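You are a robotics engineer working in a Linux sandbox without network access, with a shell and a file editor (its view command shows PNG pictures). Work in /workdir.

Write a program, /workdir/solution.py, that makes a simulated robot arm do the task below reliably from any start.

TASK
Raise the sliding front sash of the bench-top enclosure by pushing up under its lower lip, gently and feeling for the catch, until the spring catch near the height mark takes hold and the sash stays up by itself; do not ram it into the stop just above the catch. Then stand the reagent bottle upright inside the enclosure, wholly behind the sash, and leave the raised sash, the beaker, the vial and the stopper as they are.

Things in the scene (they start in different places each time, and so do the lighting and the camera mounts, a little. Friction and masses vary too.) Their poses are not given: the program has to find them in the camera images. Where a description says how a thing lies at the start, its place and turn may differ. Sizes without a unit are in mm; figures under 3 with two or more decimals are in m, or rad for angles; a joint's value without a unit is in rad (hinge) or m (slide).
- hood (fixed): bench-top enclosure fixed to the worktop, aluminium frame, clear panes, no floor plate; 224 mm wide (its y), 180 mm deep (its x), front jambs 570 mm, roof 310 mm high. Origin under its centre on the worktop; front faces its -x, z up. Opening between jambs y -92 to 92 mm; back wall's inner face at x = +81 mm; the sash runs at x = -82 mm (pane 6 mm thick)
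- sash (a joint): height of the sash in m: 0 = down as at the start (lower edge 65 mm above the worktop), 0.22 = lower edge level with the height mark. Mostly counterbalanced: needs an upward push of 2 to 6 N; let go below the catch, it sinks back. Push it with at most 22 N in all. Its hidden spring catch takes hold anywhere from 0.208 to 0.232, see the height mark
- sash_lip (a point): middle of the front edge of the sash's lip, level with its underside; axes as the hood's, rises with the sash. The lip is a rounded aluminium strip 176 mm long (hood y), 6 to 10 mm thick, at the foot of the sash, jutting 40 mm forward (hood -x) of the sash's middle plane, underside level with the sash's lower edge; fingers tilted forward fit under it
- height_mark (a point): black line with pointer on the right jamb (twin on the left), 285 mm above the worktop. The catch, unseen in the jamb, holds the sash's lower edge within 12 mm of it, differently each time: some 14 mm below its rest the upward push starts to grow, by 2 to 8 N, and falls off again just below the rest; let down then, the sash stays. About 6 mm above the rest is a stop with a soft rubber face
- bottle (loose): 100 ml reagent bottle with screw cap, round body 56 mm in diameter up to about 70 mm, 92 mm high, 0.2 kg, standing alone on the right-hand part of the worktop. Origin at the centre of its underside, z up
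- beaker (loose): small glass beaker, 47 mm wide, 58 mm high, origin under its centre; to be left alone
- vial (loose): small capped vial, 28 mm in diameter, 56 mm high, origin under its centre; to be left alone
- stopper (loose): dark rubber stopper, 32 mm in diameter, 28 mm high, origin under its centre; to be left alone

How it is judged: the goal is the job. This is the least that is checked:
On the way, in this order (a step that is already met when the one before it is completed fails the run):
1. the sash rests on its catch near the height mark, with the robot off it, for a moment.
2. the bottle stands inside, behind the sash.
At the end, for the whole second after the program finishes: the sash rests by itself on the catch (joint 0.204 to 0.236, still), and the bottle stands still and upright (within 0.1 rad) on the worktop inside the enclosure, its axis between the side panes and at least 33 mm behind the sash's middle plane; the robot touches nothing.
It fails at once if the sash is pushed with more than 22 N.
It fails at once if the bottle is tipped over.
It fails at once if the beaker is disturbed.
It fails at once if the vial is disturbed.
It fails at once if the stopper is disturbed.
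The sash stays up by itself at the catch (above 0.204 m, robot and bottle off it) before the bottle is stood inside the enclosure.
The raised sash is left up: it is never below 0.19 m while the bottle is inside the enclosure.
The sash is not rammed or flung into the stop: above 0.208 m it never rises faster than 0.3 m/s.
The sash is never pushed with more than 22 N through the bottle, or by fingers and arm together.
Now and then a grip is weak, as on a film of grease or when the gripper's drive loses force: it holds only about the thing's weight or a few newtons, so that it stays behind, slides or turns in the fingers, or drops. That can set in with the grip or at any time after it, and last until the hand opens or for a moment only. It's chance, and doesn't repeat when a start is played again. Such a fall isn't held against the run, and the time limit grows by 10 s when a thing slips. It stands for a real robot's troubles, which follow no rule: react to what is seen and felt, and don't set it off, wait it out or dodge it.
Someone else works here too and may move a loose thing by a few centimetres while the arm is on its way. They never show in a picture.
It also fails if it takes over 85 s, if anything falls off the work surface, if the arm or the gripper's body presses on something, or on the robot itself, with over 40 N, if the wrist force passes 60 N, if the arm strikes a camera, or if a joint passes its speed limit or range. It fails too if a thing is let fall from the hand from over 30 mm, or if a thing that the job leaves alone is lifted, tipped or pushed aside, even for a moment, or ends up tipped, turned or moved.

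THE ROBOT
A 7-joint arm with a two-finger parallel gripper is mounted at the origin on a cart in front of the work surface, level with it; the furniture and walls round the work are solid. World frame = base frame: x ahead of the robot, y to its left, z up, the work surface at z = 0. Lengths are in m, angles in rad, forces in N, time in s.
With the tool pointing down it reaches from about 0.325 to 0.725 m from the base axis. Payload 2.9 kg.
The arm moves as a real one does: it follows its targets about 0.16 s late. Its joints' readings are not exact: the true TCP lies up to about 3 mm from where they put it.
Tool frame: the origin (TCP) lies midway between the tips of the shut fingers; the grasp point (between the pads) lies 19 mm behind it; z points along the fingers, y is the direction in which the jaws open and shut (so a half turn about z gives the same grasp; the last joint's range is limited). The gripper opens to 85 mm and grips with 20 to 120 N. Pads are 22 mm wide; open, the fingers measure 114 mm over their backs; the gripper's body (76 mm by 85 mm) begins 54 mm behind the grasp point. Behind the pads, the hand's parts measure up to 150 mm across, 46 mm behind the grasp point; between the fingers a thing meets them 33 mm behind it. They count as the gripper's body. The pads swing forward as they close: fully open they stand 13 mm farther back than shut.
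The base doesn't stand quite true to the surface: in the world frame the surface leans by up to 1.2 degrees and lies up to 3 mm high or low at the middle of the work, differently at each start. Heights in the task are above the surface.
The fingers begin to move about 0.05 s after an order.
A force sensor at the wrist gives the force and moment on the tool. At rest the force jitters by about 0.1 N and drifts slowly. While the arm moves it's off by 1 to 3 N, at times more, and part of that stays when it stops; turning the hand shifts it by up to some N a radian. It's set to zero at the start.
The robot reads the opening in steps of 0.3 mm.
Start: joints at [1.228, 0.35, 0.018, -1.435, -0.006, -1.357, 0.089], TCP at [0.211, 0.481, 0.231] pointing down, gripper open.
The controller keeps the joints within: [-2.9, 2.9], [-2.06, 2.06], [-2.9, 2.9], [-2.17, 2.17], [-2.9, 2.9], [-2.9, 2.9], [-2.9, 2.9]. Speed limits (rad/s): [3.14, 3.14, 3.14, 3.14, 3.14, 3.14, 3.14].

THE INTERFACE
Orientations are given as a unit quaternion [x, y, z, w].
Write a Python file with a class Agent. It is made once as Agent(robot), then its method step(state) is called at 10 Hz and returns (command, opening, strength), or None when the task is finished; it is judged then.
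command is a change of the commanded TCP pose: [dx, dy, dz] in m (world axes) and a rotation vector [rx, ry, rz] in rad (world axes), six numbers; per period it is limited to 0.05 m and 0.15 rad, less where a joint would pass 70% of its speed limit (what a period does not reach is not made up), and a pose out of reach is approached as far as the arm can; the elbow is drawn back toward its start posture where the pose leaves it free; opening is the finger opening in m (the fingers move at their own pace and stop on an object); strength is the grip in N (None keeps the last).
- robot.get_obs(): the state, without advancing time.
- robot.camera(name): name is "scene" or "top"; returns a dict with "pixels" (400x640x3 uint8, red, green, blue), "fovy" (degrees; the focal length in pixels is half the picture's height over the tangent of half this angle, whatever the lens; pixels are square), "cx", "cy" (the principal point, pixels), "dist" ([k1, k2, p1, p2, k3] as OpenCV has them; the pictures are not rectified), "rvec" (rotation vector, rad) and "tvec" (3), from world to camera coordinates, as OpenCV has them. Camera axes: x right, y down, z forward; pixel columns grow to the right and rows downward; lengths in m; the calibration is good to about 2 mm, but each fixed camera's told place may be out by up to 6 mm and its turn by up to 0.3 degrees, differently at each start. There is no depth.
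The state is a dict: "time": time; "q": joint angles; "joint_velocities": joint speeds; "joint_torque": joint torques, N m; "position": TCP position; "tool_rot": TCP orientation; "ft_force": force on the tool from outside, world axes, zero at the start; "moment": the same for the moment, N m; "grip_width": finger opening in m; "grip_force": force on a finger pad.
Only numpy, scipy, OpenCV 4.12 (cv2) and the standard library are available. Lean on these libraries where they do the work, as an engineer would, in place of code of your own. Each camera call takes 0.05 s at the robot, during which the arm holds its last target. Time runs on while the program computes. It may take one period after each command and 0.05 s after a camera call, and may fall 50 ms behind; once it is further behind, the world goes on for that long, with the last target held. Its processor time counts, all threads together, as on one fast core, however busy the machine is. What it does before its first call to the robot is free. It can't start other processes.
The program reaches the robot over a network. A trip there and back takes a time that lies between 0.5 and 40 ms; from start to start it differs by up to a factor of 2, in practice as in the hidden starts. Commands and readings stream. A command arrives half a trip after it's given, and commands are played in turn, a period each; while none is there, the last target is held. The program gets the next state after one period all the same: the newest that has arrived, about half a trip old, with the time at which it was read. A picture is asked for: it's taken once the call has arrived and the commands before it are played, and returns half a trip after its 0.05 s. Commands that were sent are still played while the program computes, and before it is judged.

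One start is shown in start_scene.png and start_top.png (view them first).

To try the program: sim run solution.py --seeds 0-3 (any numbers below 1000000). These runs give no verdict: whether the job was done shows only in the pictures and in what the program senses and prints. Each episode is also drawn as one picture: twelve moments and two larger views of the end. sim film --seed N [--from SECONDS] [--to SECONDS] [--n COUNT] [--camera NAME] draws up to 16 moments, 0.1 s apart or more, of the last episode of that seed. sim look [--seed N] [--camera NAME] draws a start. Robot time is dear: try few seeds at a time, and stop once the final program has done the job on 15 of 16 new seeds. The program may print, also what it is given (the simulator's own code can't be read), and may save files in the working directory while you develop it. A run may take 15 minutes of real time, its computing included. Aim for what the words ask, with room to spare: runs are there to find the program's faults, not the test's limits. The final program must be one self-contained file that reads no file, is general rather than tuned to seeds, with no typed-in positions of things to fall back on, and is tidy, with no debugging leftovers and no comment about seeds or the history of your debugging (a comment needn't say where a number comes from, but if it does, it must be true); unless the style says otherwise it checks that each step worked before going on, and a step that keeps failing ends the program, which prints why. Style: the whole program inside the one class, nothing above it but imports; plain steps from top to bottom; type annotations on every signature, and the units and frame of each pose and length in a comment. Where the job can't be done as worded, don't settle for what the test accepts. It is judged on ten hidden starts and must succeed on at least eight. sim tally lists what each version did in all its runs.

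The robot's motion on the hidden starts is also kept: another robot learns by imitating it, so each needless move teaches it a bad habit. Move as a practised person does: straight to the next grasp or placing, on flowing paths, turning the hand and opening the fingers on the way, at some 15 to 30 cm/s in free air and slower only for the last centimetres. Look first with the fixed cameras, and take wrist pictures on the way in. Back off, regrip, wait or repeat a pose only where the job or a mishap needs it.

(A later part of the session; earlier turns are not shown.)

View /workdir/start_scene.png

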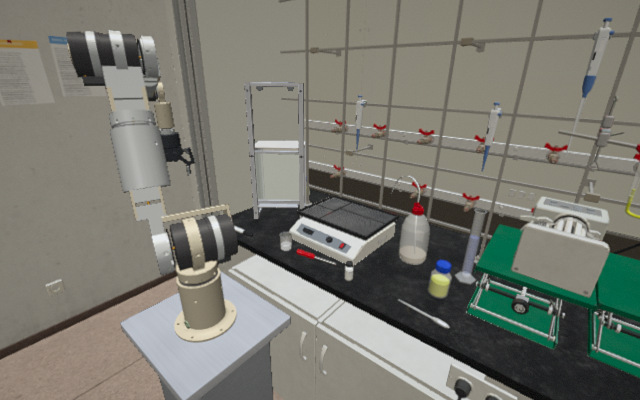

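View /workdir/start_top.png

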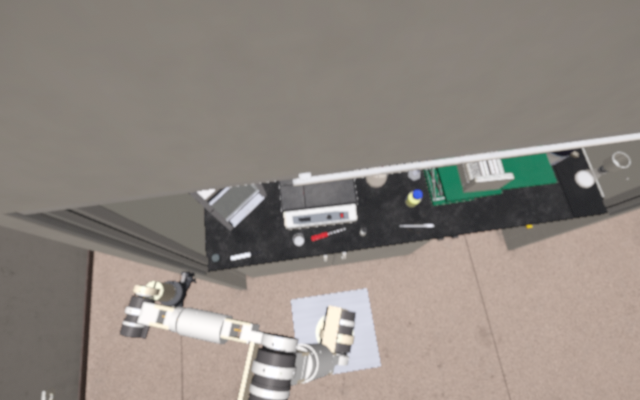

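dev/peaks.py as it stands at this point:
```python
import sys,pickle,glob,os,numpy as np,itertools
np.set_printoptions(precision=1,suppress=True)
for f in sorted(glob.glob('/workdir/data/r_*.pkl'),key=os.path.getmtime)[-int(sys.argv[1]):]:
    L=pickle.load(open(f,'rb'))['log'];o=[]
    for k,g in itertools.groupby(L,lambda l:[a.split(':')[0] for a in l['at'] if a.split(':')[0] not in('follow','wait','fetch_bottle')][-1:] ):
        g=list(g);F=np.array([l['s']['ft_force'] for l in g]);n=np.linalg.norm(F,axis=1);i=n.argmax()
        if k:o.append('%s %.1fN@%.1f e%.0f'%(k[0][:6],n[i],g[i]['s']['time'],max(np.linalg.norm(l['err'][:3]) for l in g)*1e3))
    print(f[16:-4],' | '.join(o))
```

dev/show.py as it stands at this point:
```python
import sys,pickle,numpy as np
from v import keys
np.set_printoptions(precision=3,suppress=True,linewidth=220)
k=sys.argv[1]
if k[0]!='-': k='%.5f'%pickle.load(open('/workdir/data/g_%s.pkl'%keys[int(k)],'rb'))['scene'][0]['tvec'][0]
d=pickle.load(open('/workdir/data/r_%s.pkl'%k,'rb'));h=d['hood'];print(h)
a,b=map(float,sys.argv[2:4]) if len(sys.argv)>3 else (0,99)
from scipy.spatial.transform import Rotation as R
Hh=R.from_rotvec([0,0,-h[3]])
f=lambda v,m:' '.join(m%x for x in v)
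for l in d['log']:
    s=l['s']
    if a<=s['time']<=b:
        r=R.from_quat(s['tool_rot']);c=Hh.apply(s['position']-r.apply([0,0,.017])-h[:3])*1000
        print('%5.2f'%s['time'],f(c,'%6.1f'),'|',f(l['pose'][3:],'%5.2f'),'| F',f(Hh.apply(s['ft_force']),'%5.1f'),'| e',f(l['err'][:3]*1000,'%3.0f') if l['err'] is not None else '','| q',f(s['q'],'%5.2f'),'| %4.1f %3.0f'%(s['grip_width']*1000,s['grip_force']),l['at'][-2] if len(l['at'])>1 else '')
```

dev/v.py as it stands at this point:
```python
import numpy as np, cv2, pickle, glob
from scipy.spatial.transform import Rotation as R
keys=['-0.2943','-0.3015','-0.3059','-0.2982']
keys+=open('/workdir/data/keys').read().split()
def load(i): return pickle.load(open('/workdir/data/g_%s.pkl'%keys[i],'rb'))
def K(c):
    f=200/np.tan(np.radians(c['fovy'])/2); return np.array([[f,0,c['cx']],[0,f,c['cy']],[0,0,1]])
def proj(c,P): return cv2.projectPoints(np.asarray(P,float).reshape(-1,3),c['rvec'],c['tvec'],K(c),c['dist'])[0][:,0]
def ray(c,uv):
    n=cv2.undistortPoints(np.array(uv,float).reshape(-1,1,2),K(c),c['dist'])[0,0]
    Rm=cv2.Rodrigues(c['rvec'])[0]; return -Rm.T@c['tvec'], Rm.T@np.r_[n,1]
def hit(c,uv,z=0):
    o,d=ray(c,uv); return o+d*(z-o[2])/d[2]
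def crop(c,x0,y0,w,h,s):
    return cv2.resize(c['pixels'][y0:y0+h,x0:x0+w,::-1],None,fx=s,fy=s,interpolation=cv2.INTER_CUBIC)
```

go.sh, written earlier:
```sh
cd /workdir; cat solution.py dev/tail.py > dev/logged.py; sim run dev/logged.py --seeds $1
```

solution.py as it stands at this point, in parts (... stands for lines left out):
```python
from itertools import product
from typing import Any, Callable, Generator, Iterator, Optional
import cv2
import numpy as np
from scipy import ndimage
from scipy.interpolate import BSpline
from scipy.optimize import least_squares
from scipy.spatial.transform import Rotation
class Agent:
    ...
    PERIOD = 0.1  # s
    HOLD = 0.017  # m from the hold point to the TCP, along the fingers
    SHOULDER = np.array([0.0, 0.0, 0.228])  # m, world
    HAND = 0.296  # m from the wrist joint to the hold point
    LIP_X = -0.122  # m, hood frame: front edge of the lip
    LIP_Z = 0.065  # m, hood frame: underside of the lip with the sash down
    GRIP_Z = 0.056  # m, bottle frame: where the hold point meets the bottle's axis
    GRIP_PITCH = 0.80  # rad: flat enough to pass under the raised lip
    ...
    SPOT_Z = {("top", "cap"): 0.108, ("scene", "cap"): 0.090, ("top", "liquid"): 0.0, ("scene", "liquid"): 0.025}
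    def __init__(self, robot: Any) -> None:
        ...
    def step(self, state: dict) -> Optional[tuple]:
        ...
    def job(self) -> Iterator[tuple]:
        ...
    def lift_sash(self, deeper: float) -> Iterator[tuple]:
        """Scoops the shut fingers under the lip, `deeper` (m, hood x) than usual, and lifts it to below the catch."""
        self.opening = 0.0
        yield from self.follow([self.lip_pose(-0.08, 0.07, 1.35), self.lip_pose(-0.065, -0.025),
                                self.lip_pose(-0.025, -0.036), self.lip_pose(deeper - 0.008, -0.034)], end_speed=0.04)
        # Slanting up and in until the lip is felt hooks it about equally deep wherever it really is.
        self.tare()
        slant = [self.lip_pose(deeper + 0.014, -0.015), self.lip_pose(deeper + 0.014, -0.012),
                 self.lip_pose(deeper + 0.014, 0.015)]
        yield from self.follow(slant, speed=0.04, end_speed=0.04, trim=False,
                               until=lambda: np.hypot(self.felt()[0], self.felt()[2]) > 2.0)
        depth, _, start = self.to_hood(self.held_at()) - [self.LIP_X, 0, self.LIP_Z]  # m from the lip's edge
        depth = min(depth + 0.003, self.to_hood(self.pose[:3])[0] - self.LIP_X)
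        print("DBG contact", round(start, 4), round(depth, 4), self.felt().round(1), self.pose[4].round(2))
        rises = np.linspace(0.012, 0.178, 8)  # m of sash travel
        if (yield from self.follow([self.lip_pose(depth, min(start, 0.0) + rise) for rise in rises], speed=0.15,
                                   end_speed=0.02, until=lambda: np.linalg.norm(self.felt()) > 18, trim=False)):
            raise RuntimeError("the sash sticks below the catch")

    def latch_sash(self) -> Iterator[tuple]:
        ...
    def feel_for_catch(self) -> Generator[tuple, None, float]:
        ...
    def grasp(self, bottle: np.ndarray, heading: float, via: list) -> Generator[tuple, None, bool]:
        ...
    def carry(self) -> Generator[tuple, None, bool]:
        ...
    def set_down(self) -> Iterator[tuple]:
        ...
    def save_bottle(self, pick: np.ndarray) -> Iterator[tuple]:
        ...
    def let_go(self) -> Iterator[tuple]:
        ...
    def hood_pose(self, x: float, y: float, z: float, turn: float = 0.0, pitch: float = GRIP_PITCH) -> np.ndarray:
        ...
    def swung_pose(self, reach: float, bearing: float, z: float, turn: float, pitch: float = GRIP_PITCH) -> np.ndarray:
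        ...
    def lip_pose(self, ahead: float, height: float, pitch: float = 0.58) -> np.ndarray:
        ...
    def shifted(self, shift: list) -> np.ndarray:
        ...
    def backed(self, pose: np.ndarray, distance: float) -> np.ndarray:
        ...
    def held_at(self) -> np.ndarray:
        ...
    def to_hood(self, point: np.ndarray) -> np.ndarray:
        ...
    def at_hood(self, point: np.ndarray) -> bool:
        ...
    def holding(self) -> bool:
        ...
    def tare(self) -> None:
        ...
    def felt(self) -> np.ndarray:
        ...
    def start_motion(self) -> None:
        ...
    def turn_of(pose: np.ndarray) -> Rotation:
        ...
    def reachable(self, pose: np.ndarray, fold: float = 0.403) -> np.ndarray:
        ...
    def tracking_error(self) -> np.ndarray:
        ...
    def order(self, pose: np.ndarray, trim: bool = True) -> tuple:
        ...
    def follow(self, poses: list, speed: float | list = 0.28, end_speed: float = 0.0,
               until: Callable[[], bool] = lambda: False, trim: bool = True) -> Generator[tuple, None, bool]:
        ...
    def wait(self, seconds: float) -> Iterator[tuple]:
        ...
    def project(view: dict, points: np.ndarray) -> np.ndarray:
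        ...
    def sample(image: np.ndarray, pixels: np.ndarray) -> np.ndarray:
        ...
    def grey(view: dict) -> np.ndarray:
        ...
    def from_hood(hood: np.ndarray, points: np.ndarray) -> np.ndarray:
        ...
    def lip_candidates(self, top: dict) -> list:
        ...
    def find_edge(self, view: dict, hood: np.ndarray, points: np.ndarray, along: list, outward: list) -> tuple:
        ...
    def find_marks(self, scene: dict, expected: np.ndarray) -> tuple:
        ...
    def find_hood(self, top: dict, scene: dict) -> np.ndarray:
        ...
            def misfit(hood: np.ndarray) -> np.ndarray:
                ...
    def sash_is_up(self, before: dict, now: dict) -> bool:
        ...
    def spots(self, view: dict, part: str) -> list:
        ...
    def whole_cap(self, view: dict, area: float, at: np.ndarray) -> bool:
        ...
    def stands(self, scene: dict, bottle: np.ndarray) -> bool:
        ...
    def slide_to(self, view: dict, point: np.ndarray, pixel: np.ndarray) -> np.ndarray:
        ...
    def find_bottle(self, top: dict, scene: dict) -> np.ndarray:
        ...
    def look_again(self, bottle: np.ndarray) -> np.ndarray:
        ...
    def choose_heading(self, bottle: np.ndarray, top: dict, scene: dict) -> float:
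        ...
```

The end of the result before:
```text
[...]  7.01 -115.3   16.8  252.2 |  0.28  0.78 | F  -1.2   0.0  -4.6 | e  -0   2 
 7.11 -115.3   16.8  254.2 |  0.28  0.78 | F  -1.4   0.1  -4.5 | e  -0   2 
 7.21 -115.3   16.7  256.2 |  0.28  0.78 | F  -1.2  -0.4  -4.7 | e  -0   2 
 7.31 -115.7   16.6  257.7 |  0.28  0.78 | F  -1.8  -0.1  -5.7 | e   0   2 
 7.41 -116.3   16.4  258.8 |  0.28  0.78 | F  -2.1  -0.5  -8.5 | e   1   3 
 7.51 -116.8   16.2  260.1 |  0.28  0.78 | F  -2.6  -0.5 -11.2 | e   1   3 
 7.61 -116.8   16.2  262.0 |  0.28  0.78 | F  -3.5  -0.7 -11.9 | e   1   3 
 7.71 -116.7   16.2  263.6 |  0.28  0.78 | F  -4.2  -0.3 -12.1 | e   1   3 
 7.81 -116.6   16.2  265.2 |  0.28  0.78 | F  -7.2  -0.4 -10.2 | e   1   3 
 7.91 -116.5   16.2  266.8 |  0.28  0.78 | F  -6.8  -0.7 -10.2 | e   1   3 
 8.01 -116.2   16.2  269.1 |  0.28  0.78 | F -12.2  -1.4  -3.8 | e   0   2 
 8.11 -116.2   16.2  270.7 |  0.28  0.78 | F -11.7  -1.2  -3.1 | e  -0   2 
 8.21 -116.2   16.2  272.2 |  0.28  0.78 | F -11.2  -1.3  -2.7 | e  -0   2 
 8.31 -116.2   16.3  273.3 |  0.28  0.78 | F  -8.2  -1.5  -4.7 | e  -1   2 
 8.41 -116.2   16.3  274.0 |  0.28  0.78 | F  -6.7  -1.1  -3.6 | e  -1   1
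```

```bash
cd /workdir; sed -i 's/self.felt()\[2\]) > 2.0)/self.felt()[2]) > 1.7)/' solution.py; sh dev/go.sh 16-23 | grep -v -e drawn -e printed -e release -e heading | sed 's/(forces.*limit)//; s/DBG catch \(.\).*\(.\{66\}\)$/catch \1 \2/'; python3 dev/peaks.py 8
```

```text
seed 16: ran (24.23 s, 0.07 s of it while the program computed)
  peaks : {'wrist_N': 13.57, 'joint_speed': 0.38}; upsets: ['bottle was moved 20 mm at 12.0 s']
    DBG contact -0.0181 0.0136 [-1.3 -0.3 -3.1] 0.86
    catch 2  6.3 9.2 11.3 12.2 12.8 11.4 6.6 3.0 3.4 [-0.1092  0.023   0.2811]
    DBG bottle [ 0.491 -0.373  0.008]
    DBG again top [ 0.0212 -0.0045  0.    ] 87 True
    DBG grip 0.053163 63.286017989739776
    DBG down [-0.0218 -0.0035  0.0521]
    DBG end [-0.025 -0.007  0.   ]
    Done: the sash is on its catch and the bottle stands behind it.
    KEY -0.29946
seed 17: ran (22.44 s, 0.07 s of it while the program computed)
  peaks : {'wrist_N': 14.01, 'joint_speed': 0.43}
    DBG contact -0.0198 0.0115 [-2.3 -0.2 -4.7] 0.89
    catch 2 8.8 11.7 12.6 12.8 13.4 11.9 8.1 4.2 4.4 [-0.1128  0.0192  0.2665]
    DBG bottle [ 0.465 -0.257  0.003]
    DBG again top [ 0.0004 -0.0003  0.    ] 77 True
    DBG grip 0.053163 61.242225965197576
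    DBG down [-0.0226 -0.0028  0.0589]
    DBG end [-0.012  0.001  0.   ]
    Done: the sash is on its catch and the bottle stands behind it.
    KEY -0.29541
seed 18: ran (23.56 s, 0.1 s of it while the program computed)
  peaks : {'wrist_N': 14.24, 'joint_speed': 0.4}; upsets: ['bottle was moved 35 mm at 11.7 s']
    DBG contact -0.0233 0.0062 [-1.8  0.2 -0.8] 0.95
    catch 2 9.2 12.2 12.4 12.9 13.9 11.8 8.6 4.6 4.5 [-0.1179  0.0209  0.2702]
    DBG bottle [ 0.493 -0.394 -0.001]
    DBG again top [0.0298 0.0158 0.    ] 74 True
    DBG grip 0.053163 62.93504934103112
    DBG down [-0.0211  0.0008  0.0541]
    DBG end [-0.018  0.     0.   ]
    Done: the sash is on its catch and the bottle stands behind it.
    KEY -0.29160
seed 19: ran (23.52 s, 0.07 s of it while the program computed)
  peaks : {'wrist_N': 17.07, 'joint_speed': 0.42}
    DBG contact -0.0163 0.014 [-2.3  0.6 -2.1] 0.58
    catch 2 8.0 10.3 11.8 12.8 13.4 12.2 7.6 4.3 3.1 [-0.1164  0.0181  0.2826]
    DBG bottle [ 0.495 -0.256 -0.005]
    DBG again top [-0.0008  0.0007  0.    ] 83 True
    DBG grip 0.05346 62.97185164105031
    DBG down [-0.0196 -0.0004  0.0632]
    DBG end [-0.013  0.009  0.   ]
    Done: the sash is on its catch and the bottle stands behind it.
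    KEY -0.29635
seed 20: ran (22.56 s, 0.1 s of it while the program computed)
  peaks : {'wrist_N': 13.95, 'joint_speed': 0.46}; upsets: ['bottle was moved 26 mm at 10.4 s']
    DBG contact -0.0196 0.012 [-2.3 -0.  -4.2] 0.9
    catch 2 .9 10.8 12.4 12.5 13.5 10.2 11.4 3.9 3.9 [-0.1126  0.0202  0.2592]
    DBG bottle [ 0.493 -0.256  0.008]
    DBG again top [-0.0199  0.0151  0.    ] 78 True
    DBG grip 0.053163 62.2171053243801
    DBG down [-0.0218 -0.0007  0.0539]
    DBG end [-0.026 -0.004  0.   ]
    Done: the sash is on its catch and the bottle stands behind it.
    KEY -0.30128
seed 21: ran (23.75 s, 0.08 s of it while the program computed)
  peaks : {'wrist_N': 13.78, 'joint_speed': 0.4}
    DBG contact -0.0308 0.0011 [-3.2  0.4 -0.6] 0.95
    catch 2 4.5 6.6 11.3 11.6 12.2 11.9 10.6 2.2 1.9 [-0.1215  0.0198  0.2673]
    DBG bottle [ 0.52  -0.369  0.006]
    DBG again top [ 0.0007 -0.0008  0.    ] 88 True
    DBG grip 0.052569000000000005 61.2009714069427
    DBG down [-0.0198 -0.0032  0.0506]
    DBG end [-0.023  0.002  0.   ]
    Done: the sash is on its catch and the bottle stands behind it.
    KEY -0.29761
seed 22: ran (24.14 s, 0.08 s of it while the program computed)
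  peaks : {'wrist_N': 14.87, 'joint_speed': 0.38}
    DBG contact -0.0219 0.0097 [-3.7  0.8 -2.5] 1.06
    catch 2 7.2 9.3 12.1 12.7 13.5 10.0 10.6 3.1 5.2 [-0.1148  0.0192  0.2842]
    DBG bottle [ 0.436 -0.294  0.002]
    DBG again top [ 0.     -0.0004  0.    ] 85 True
    DBG grip 0.053163 63.42754802542913
    DBG down [-0.0224 -0.0067  0.0559]
    DBG end [-0.031 -0.005  0.   ]
    Done: the sash is on its catch and the bottle stands behind it.
    KEY -0.29515
seed 23: ran (26.88 s, 0.05 s of it while the program computed)
  peaks : {'wrist_N': 14.41, 'joint_speed': 0.49}; upsets: ['bottle was moved 27 mm at 10.8 s']
    DBG contact -0.0188 0.0119 [-4.5  0.4 -1.8] 0.64
    catch 2 1.7 13.1 13.1 13.4 13.9 12.5 6.1 4.7 4.5 [-0.114   0.024   0.2614]
    DBG bottle [ 0.534 -0.241  0.009]
    DBG again top [0.0174 0.0163 0.    ] 40 False
    DBG again scene [0.0113 0.015  0.    ] 46 False
    DBG grip 0.03564 4.508982785046101
    DBG end [-0.265 -0.516 -0.001]
    DBG bottle [ 0.559 -0.231  0.005]
    DBG again top [-0.0111  0.0055  0.    ] 37 False
    DBG again scene [0.0093 0.0032 0.    ] 75 False
    DBG grip 0.052866 64.12549926666543
    DBG down [-0.0212 -0.004   0.0504]
    DBG end [-0.018 -0.001  0.   ]
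    Done: the sash is on its catch and the bottle stands behind it.
    KEY -0.30111
8 run
-0.29541 lift_s 8.7N@4.2 e5 | feel_f 13.7N@7.5 e4 | latch_ 9.5N@8.0 e7 | grasp 3.4N@13.3 e7 | carry 7.7N@13.4 e6 | set_do 2.6N@18.8 e6 | let_go 5.0N@19.5 e9
-0.29946 lift_s 7.9N@4.4 e6 | feel_f 13.8N@8.2 e4 | latch_ 7.8N@8.7 e4 | grasp 2.9N@14.3 e5 | carry 12.3N@14.4 e8 | set_do 5.6N@21.2 e11 | let_go 9.5N@21.3 e5
-0.29160 lift_s 8.4N@3.9 e5 | feel_f 14.2N@7.4 e2 | latch_ 7.7N@7.9 e6 | grasp 3.4N@13.8 e6 | carry 10.3N@13.9 e6 | set_do 2.0N@19.6 e4 | let_go 6.8N@20.7 e3
-0.29635 lift_s 15.8N@5.2 e5 | feel_f 17.0N@5.4 e9 | latch_ 9.0N@9.0 e7 | grasp 2.0N@14.4 e6 | carry 7.1N@14.6 e4 | set_do 2.7N@19.7 e6 | let_go 5.8N@20.6 e4
-0.29761 lift_s 6.9N@3.7 e8 | feel_f 13.7N@7.8 e5 | latch_ 7.9N@8.0 e2 | grasp 2.1N@13.5 e5 | carry 11.6N@13.6 e7 | set_do 5.2N@20.6 e5 | let_go 8.9N@20.7 e6
-0.30128 lift_s 8.0N@4.3 e6 | feel_f 13.7N@7.1 e6 | latch_ 9.0N@7.6 e7 | grasp 3.9N@13.1 e8 | carry 10.1N@13.3 e9 | set_do 2.7N@18.4 e14 | let_go 4.2N@19.7 e4
-0.29515 lift_s 7.1N@3.9 e8 | feel_f 14.9N@8.4 e5 | latch_ 13.2N@8.9 e7 | grasp 5.5N@14.2 e6 | carry 10.9N@14.3 e9 | set_do 7.7N@20.8 e10 | let_go 11.5N@20.9 e13
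-0.30111 lift_s 9.5N@4.5 e6 | feel_f 14.7N@7.6 e7 | latch_ 9.6N@7.9 e8 | grasp 1.9N@11.6 e8 | let_go 14.1N@13.4 e4 | grasp 13.1N@17.0 e11 | carry 2.8N@17.9 e9 | set_do 3.9N@23.9 e7 | let_go 5.3N@24.0 e6
```

```bash
cd /workdir/dev; python3 show.py -0.29635 3.6 6.2 | cut -c1-145;python3 show.py -0.30111 12 18.2 | cut -c1-80,122-150; python3 -c "
from v import *
P=pickle.load(open('../data/p_-0.30111.pkl','rb'))
print([(p[0],p[1]) for p in P])
T=[]
for nm in('top','scene'):
  r=[]
  for p in [p for p in P if p[0]==nm][1:5]:
    u=proj(p[2],[.54,-.24,.06])[0].astype(int);r.append(crop(p[2],u[0]-45,u[1]-45,90,90,5))
  T.append(np.hstack(r))
cv2.imwrite('../pics/a.png',np.vstack(T))"
```

View /workdir/pics/a.png

```text
[ 0.589  0.38  -0.004  0.379]
 3.67 -115.2   18.9   43.2 |  0.17  0.58 | F  -0.1   0.5  -0.3 | e  -1   1   1 | q  1.71  1.21 -0.93 -2.00  0.25  0.26  1.02 |  0.0   0 lift_sash
 3.77 -112.6   19.7   45.8 |  0.17  0.58 | F  -0.1   0.4  -0.0 | e  -0   0   0 | q  1.71  1.21 -0.94 -1.99  0.27  0.26  1.00 |  0.0   0 lift_sash
 3.87 -110.4   20.0   48.1 |  0.17  0.58 | F  -0.1   0.3  -0.4 | e  -0  -0   0 | q  1.71  1.21 -0.94 -1.99  0.28  0.26  0.98 |  0.0   0 lift_sash
 3.97 -109.9   19.8   48.7 |  0.17  0.58 | F  -2.0   0.9  -2.5 | e   1   1   1 | q  1.71  1.21 -0.94 -1.99  0.29  0.25  0.96 |  0.0   0 lift_sash
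 4.07 -110.3   19.4   49.9 |  0.17  0.58 | F  -2.9   0.2  -5.8 | e   2   1   2 | q  1.71  1.21 -0.94 -1.98  0.30  0.24  0.95 | -0.0   0 lift_sash
 4.17 -110.5   19.3   55.8 |  0.17  0.58 | F  -5.0  -0.1  -6.1 | e   2   2   0 | q  1.71  1.19 -0.94 -1.98  0.31  0.23  0.93 | -0.0   0 lift_sash
 4.27 -110.6   19.4   66.0 |  0.17  0.58 | F  -7.1  -1.0  -6.5 | e   2   2   0 | q  1.72  1.17 -0.96 -1.98  0.31  0.22  0.91 | -0.0   0 lift_sash
 4.37 -110.9   19.4   79.1 |  0.17  0.58 | F  -6.2  -1.5  -6.3 | e   2   2   0 | q  1.73  1.14 -0.97 -1.98  0.31  0.19  0.89 | -0.0   0 lift_sash
 4.47 -111.1   19.4   93.5 |  0.17  0.58 | F  -6.9  -0.3  -6.1 | e   3   2   1 | q  1.74  1.10 -0.99 -1.98  0.30  0.17  0.87 | -0.0   0 lift_sash
 4.57 -111.4   19.5  108.5 |  0.17  0.58 | F  -7.1  -0.6  -6.3 | e   3   2  -1 | q  1.75  1.07 -1.01 -1.98  0.30  0.14  0.86 | -0.0   0 lift_sash
 4.67 -111.6   19.4  123.4 |  0.17  0.58 | F  -8.4  -0.7  -6.6 | e   3   2  -0 | q  1.76  1.04 -1.03 -1.97  0.29  0.11  0.84 | -0.0   0 lift_sash
 4.77 -111.8   19.5  138.4 |  0.17  0.58 | F  -9.3  -0.6  -7.4 | e   3   2   0 | q  1.77  1.01 -1.05 -1.97  0.28  0.08  0.83 | -0.0   0 lift_sash
 4.87 -112.1   19.5  153.4 |  0.17  0.58 | F -11.0  -0.3  -7.2 | e   4   2   0 | q  1.78  0.99 -1.07 -1.96  0.27  0.05  0.81 | -0.0   0 lift_sash
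 4.97 -112.3   19.4  168.3 |  0.17  0.58 | F -11.1  -0.5  -7.4 | e   4   2   1 | q  1.79  0.96 -1.09 -1.95  0.25  0.02  0.80 | -0.0   0 lift_sash
 5.07 -112.6   19.5  183.2 |  0.17  0.58 | F -12.5  -0.8  -7.2 | e   4   2  -1 | q  1.80  0.93 -1.12 -1.94  0.24 -0.01  0.80 | -0.0   0 lift_sash
 5.17 -112.7   19.5  197.3 |  0.17  0.58 | F -14.4  -0.7  -6.5 | e   4   2   0 | q  1.82  0.91 -1.14 -1.93  0.23 -0.04  0.79 | -0.0   0 lift_sash
 5.27 -112.9   19.5  208.5 |  0.17  0.58 | F -15.9  -0.2  -5.4 | e   4   2   4 | q  1.82  0.89 -1.15 -1.92  0.21 -0.07  0.78 | -0.0   0 latch_sas
 5.37 -113.0   19.4  215.8 |  0.17  0.58 | F -16.2  -0.1  -4.9 | e   4   2   6 | q  1.83  0.88 -1.16 -1.92  0.21 -0.08  0.78 | -0.0   0 latch_sas
 5.47 -113.0   19.5  219.4 |  0.17  0.58 | F -15.0  -0.1  -5.0 | e   5   2   7 | q  1.83  0.87 -1.17 -1.91  0.20 -0.09  0.78 | -0.0   0 latch_sas
 5.57 -113.1   19.5  221.1 |  0.17  0.58 | F -13.6   0.1  -5.2 | e   4   2   6 | q  1.84  0.87 -1.17 -1.91  0.20 -0.09  0.78 | -0.0   0 latch_sas
 5.67 -113.1   19.4  222.4 |  0.17  0.58 | F -12.3  -0.2  -5.1 | e   4   2   5 | q  1.84  0.87 -1.17 -1.91  0.19 -0.09  0.79 | -0.0   0 latch_sas
 5.77 -113.1   19.5  223.5 |  0.17  0.58 | F -10.6  -0.4  -5.3 | e   4   2   5 | q  1.84  0.87 -1.17 -1.91  0.19 -0.09  0.79 | -0.0   0 latch_sas
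 5.87 -113.2   19.5  224.8 |  0.17  0.58 | F  -9.4  -0.1  -4.9 | e   4   2   4 | q  1.84  0.87 -1.18 -1.91  0.19 -0.10  0.79 | -0.0   0 latch_sas
 5.97 -113.2   19.5  226.1 |  0.17  0.58 | F  -8.0  -0.2  -5.1 | e   3   2   4 | q  1.84  0.86 -1.18 -1.91  0.18 -0.10  0.79 | -0.0   0 latch_sas
 6.07 -113.3   19.5  227.7 |  0.17  0.58 | F  -6.5  -0.2  -5.4 | e   3   2   4 | q  1.84  0.86 -1.18 -1.91  0.18 -0.10  0.79 | -0.0   0 latch_sas
 6.17 -113.3   19.5  229.5 |  0.17  0.58 | F  -4.8  -0.3  -5.5 | e   3   1   3 | q  1.84  0.86 -1.18 -1.91  0.17 -0.10  0.80 | -0.0   0 latch_sas
[0.605 0.347 0.006 0.395]
12.07 -361.3 -506.1  133.1 |  0.28  0.80 | F  -0.4   0.2   0.3 | e   2  -1  -3 |.89 | 84.9   0 grasp:150
12.17 -355.2 -507.4  126.4 |  0.28  0.80 | F  -0.9   0.6   0.0 | e   3   0  -4 |.90 | 84.9   0 grasp:150
12.27 -347.2 -508.2  117.3 |  0.28  0.80 | F  -0.4   0.4   1.0 | e   0  -1  -1 |.91 | 84.9   0 grasp:150
12.37 -338.6 -508.4  106.8 |  0.28  0.80 | F  -0.7   0.0   0.3 | e   0  -2   1 |.92 | 84.9   0 grasp:150
12.47 -329.4 -509.7   97.1 |  0.28  0.80 | F  -0.4  -0.1   0.6 | e   0  -1   1 |.93 | 84.9   0 grasp:150
12.57 -319.9 -511.6   88.0 |  0.28  0.80 | F   0.0  -0.2   0.2 | e  -0  -1   1 |.94 | 84.9   0 grasp:150
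12.67 -310.5 -513.2   78.9 |  0.28  0.80 | F  -0.6  -0.9   0.2 | e  -1  -0   0 |.95 | 84.9   0 grasp:150
12.77 -302.3 -514.3   70.6 |  0.28  0.80 | F  -0.5  -0.4   0.5 | e  -0   0  -1 |.96 | 84.9   0 grasp:150
12.87 -296.4 -515.1   64.6 |  0.28  0.80 | F  -0.0  -0.2  -0.3 | e  -0   0  -1 |.97 | 84.9   0 grasp:151
12.97 -293.1 -515.6   61.3 |  0.28  0.80 | F  -0.1  -0.0  -0.3 | e  -0   0  -1 |.97 | 84.9   0 grasp:153
13.07 -291.6 -516.2   60.3 |  0.28  0.80 | F  -0.2   0.2  -0.2 | e  -0   1  -2 |.97 | 79.3   0 grasp:153
13.17 -290.4 -516.8   60.2 |  0.28  0.80 | F  -0.3   0.3  -0.0 | e  -2   1  -2 |.97 | 65.9   0 grasp:153
13.27 -290.0 -517.0   59.7 |  0.28  0.80 | F  -0.6   0.7   0.3 | e  -2   1  -1 |.97 | 51.1   0 grasp:153
13.37 -289.5 -516.1   59.8 |  0.28  0.80 | F  -4.2   7.7  11.0 | e  -2  -0  -1 |.97 | 35.6   5 let_go:205
13.47 -289.3 -517.1   58.5 |  0.28  0.80 | F  -0.2   0.8  -0.5 | e  -3   1   0 |.96 | 33.6   0 let_go:205
13.57 -289.9 -516.7   57.7 |  0.28  0.80 | F  -0.4  -0.0  -0.2 | e  -2   0   1 |.96 | 48.4   0 let_go:205
13.67 -290.8 -516.7   57.8 |  0.28  0.80 | F  -0.2  -0.0  -0.2 | e  -1   1   1 |.97 | 63.3   0 let_go:205
13.77 -291.4 -517.0   58.4 |  0.28  0.80 | F  -0.5  -0.1  -0.2 | e  -1   1   0 |.96 | 74.0   0 let_go:205
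13.87 -291.2 -516.6   58.9 |  0.28  0.80 | F  -0.4  -0.5   0.2 | e  -1   1  -0 |.96 | 74.0   0 let_go:212
13.97 -291.4 -516.3   59.3 |  0.28  0.80 | F  -0.3  -0.0  -0.1 | e  -1   1  -1 |.96 | 74.0   0 let_go:212
14.07 -292.8 -516.0   60.8 |  0.28  0.80 | F   0.1   0.0  -0.4 | e  -1   0  -0 |.95 | 74.0   0 let_go:212
14.17 -296.9 -516.1   64.6 |  0.28  0.80 | F   0.1   0.3   0.1 | e  -1   1  -0 |.95 | 74.0   0 let_go:212
14.27 -302.5 -514.1   72.3 |  0.28  0.80 | F   0.1  -0.0  -0.6 | e  -1  -0  -1 |.93 | 74.0   0 let_go:212
14.37 -311.3 -511.7   83.1 |  0.28  0.80 | F  -0.2  -0.1  -0.8 | e  -1  -2  -3 |.92 | 74.0   0 let_go:212
14.47 -322.8 -509.8   96.1 |  0.28  0.80 | F  -0.2  -0.1  -0.9 | e  -2  -3  -2 |.90 | 74.0   0 let_go:212
14.57 -336.0 -508.4  110.0 |  0.28  0.80 | F   0.1   0.6  -0.0 | e  -3  -3  -2 |.88 | 74.0   0 let_go:212
14.67 -350.0 -507.4  123.9 |  0.28  0.80 | F  -0.8  -0.3   0.9 | e  -3  -2  -1 |.86 | 74.0   0 let_go:212
14.77 -363.7 -507.0  136.7 |  0.28  0.80 | F  -0.4   0.1  -0.5 | e  -1  -0  -3 |.84 | 74.0   0 let_go:212
14.87 -376.3 -507.4  146.6 |  0.28  0.80 | F  -0.8  -0.8   0.6 | e  -1   2   0 |.82 | 74.0   0 let_go:212
14.97 -383.7 -506.4  153.3 |  0.28  0.80 | F  -0.9  -0.5   0.3 | e  -0   2   0 |.81 | 74.0   0 grasp:148
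15.17 -387.8 -504.4  158.3 |  0.27  0.80 | F  -0.2  -0.0   0.0 | e  -1   0   1 |.80 | 79.6   0 grasp:148
15.27 -389.1 -504.1  160.1 |  0.27  0.80 | F  -0.3  -0.0  -0.2 | e   1   0   2 |.80 | 84.9   0 grasp:148
15.37 -389.8 -503.9  163.5 |  0.26  0.80 | F  -1.2  -0.2   0.3 | e   2   1  -1 |.78 | 84.9   0 grasp:148
15.47 -385.9 -502.3  166.5 |  0.26  0.80 | F  -0.9   0.3   0.6 | e   0  -1   1 |.76 | 84.9   0 grasp:148
15.57 -380.7 -502.5  166.5 |  0.26  0.80 | F  -0.4   0.3  -0.4 | e   1   1   2 |.76 | 84.9   0 grasp:148
15.67 -373.0 -503.5  164.3 |  0.26  0.80 | F  -1.0   0.3   0.6 | e  -0   1  -0 |.75 | 84.9   0 grasp:148
15.77 -362.0 -504.3  155.7 |  0.26  0.80 | F  -0.6   0.3   0.7 | e  -1   1  -0 |.76 | 84.9   0 grasp:148
15.87 -350.7 -504.5  144.2 |  0.26  0.80 | F   0.2   0.1   0.6 | e   0   0  -1 |.77 | 84.9   0 grasp:150
16.07 -334.7 -503.9  128.1 |  0.26  0.80 | F  -0.5  -0.1   0.5 | e   2  -2  -2 |.79 | 84.9   0 grasp:150
16.18 -328.6 -505.9  121.8 |  0.26  0.80 | F   0.1  -0.3   0.0 | e   3  -1  -3 |.80 | 84.9   0 grasp:150
16.27 -321.8 -508.7  113.3 |  0.26  0.80 | F  -0.3  -0.2  -0.5 | e  -0   1   1 |.81 | 84.9   0 grasp:150
16.38 -314.2 -511.4  103.7 |  0.26  0.80 | F  -0.5   0.2  -0.3 | e   1   3   1 |.82 | 84.9   0 grasp:150
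16.48 -304.1 -512.1   94.2 |  0.26  0.80 | F  -0.2  -0.3  -0.2 | e   0   2   1 |.83 | 84.9   0 grasp:150
16.57 -293.6 -512.5   84.7 |  0.26  0.80 | F  -0.5   0.3   0.1 | e  -1   0   1 |.85 | 84.9   0 grasp:150
16.68 -284.4 -513.6   75.3 |  0.26  0.80 | F  -0.5  -0.2  -0.3 | e  -0   0   0 |.86 | 84.9   0 grasp:150
16.77 -279.8 -517.6   67.4 |  0.26  0.80 | F  -0.2  -1.7   3.0 | e  -0   4   2 |.86 | 84.9   0 grasp:150
16.88 -275.9 -521.3   61.1 |  0.26  0.80 | F  -6.2  -7.0   5.5 | e   1   8   1 |.87 | 84.9   2 grasp:151
16.98 -273.6 -523.8   57.9 |  0.26  0.80 | F  -8.2  -8.6   5.4 | e   3  10  -1 |.87 | 84.9   0 grasp:153
17.07 -271.1 -522.8   56.4 |  0.26  0.80 | F  -4.9  -6.3   1.8 | e   3   9  -1 |.88 | 79.3   0 grasp:153
17.18 -266.8 -518.9   56.0 |  0.26  0.80 | F  -0.6   0.2   0.1 | e   0   3  -1 |.89 | 65.9   0 grasp:153
17.27 -263.7 -517.1   56.9 |  0.26  0.80 | F   1.7  -2.4  -0.5 | e  -2   1  -2 |.88 | 52.9  65 grasp:153
17.38 -263.7 -516.9   56.6 |  0.26  0.80 | F  -0.5  -0.4   1.2 | e  -2   0  -1 |.88 | 52.9  64 carry:173
17.48 -263.6 -517.0   56.6 |  0.26  0.80 | F  -1.5  -0.3   1.9 | e  -2   0  -1 |.88 | 52.9  64 carry:173
17.57 -264.3 -516.7   56.7 |  0.26  0.80 | F   0.9  -0.7  -0.2 | e  -1   0   0 |.87 | 52.9  64 carry:173
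17.68 -265.8 -515.8   60.2 |  0.26  0.80 | F  -0.7  -0.3  -1.9 | e   1   0  -0 |.85 | 52.9  64 carry:173
17.77 -266.1 -514.1   70.2 |  0.26  0.80 | F   0.4  -0.0  -2.0 | e   1  -1   1 |.82 | 52.9  64 carry:173
17.88 -267.8 -512.1   84.2 |  0.26  0.80 | F  -0.4   0.2  -2.8 | e   3  -2  -1 |.77 | 52.9  64 carry:173
17.98 -270.3 -509.4  102.9 |  0.26  0.80 | F  -0.0  -0.0  -2.1 | e   3  -2   2 |.72 | 52.9  64 carry:173
18.07 -273.5 -506.7  124.7 |  0.26  0.80 | F  -0.3  -0.1  -1.4 | e   1  -1   2 |.66 | 52.9  64 carry:173
18.18 -278.6 -501.7  143.4 |  0.25  0.81 | F  -0.1  -0.3  -1.0 | e   1  -1   0 |.62 | 52.9  64 carry:173
[('top', 0.0), ('scene', 0.0), ('top', 8.4583), ('scene', 8.4583), ('top', 11.8583), ('scene', 11.8583), ('top', 14.9667), ('scene', 14.9667), ('top', 15.8667), ('scene', 15.8667), ('top', 25.475), ('scene', 25.475)]
```

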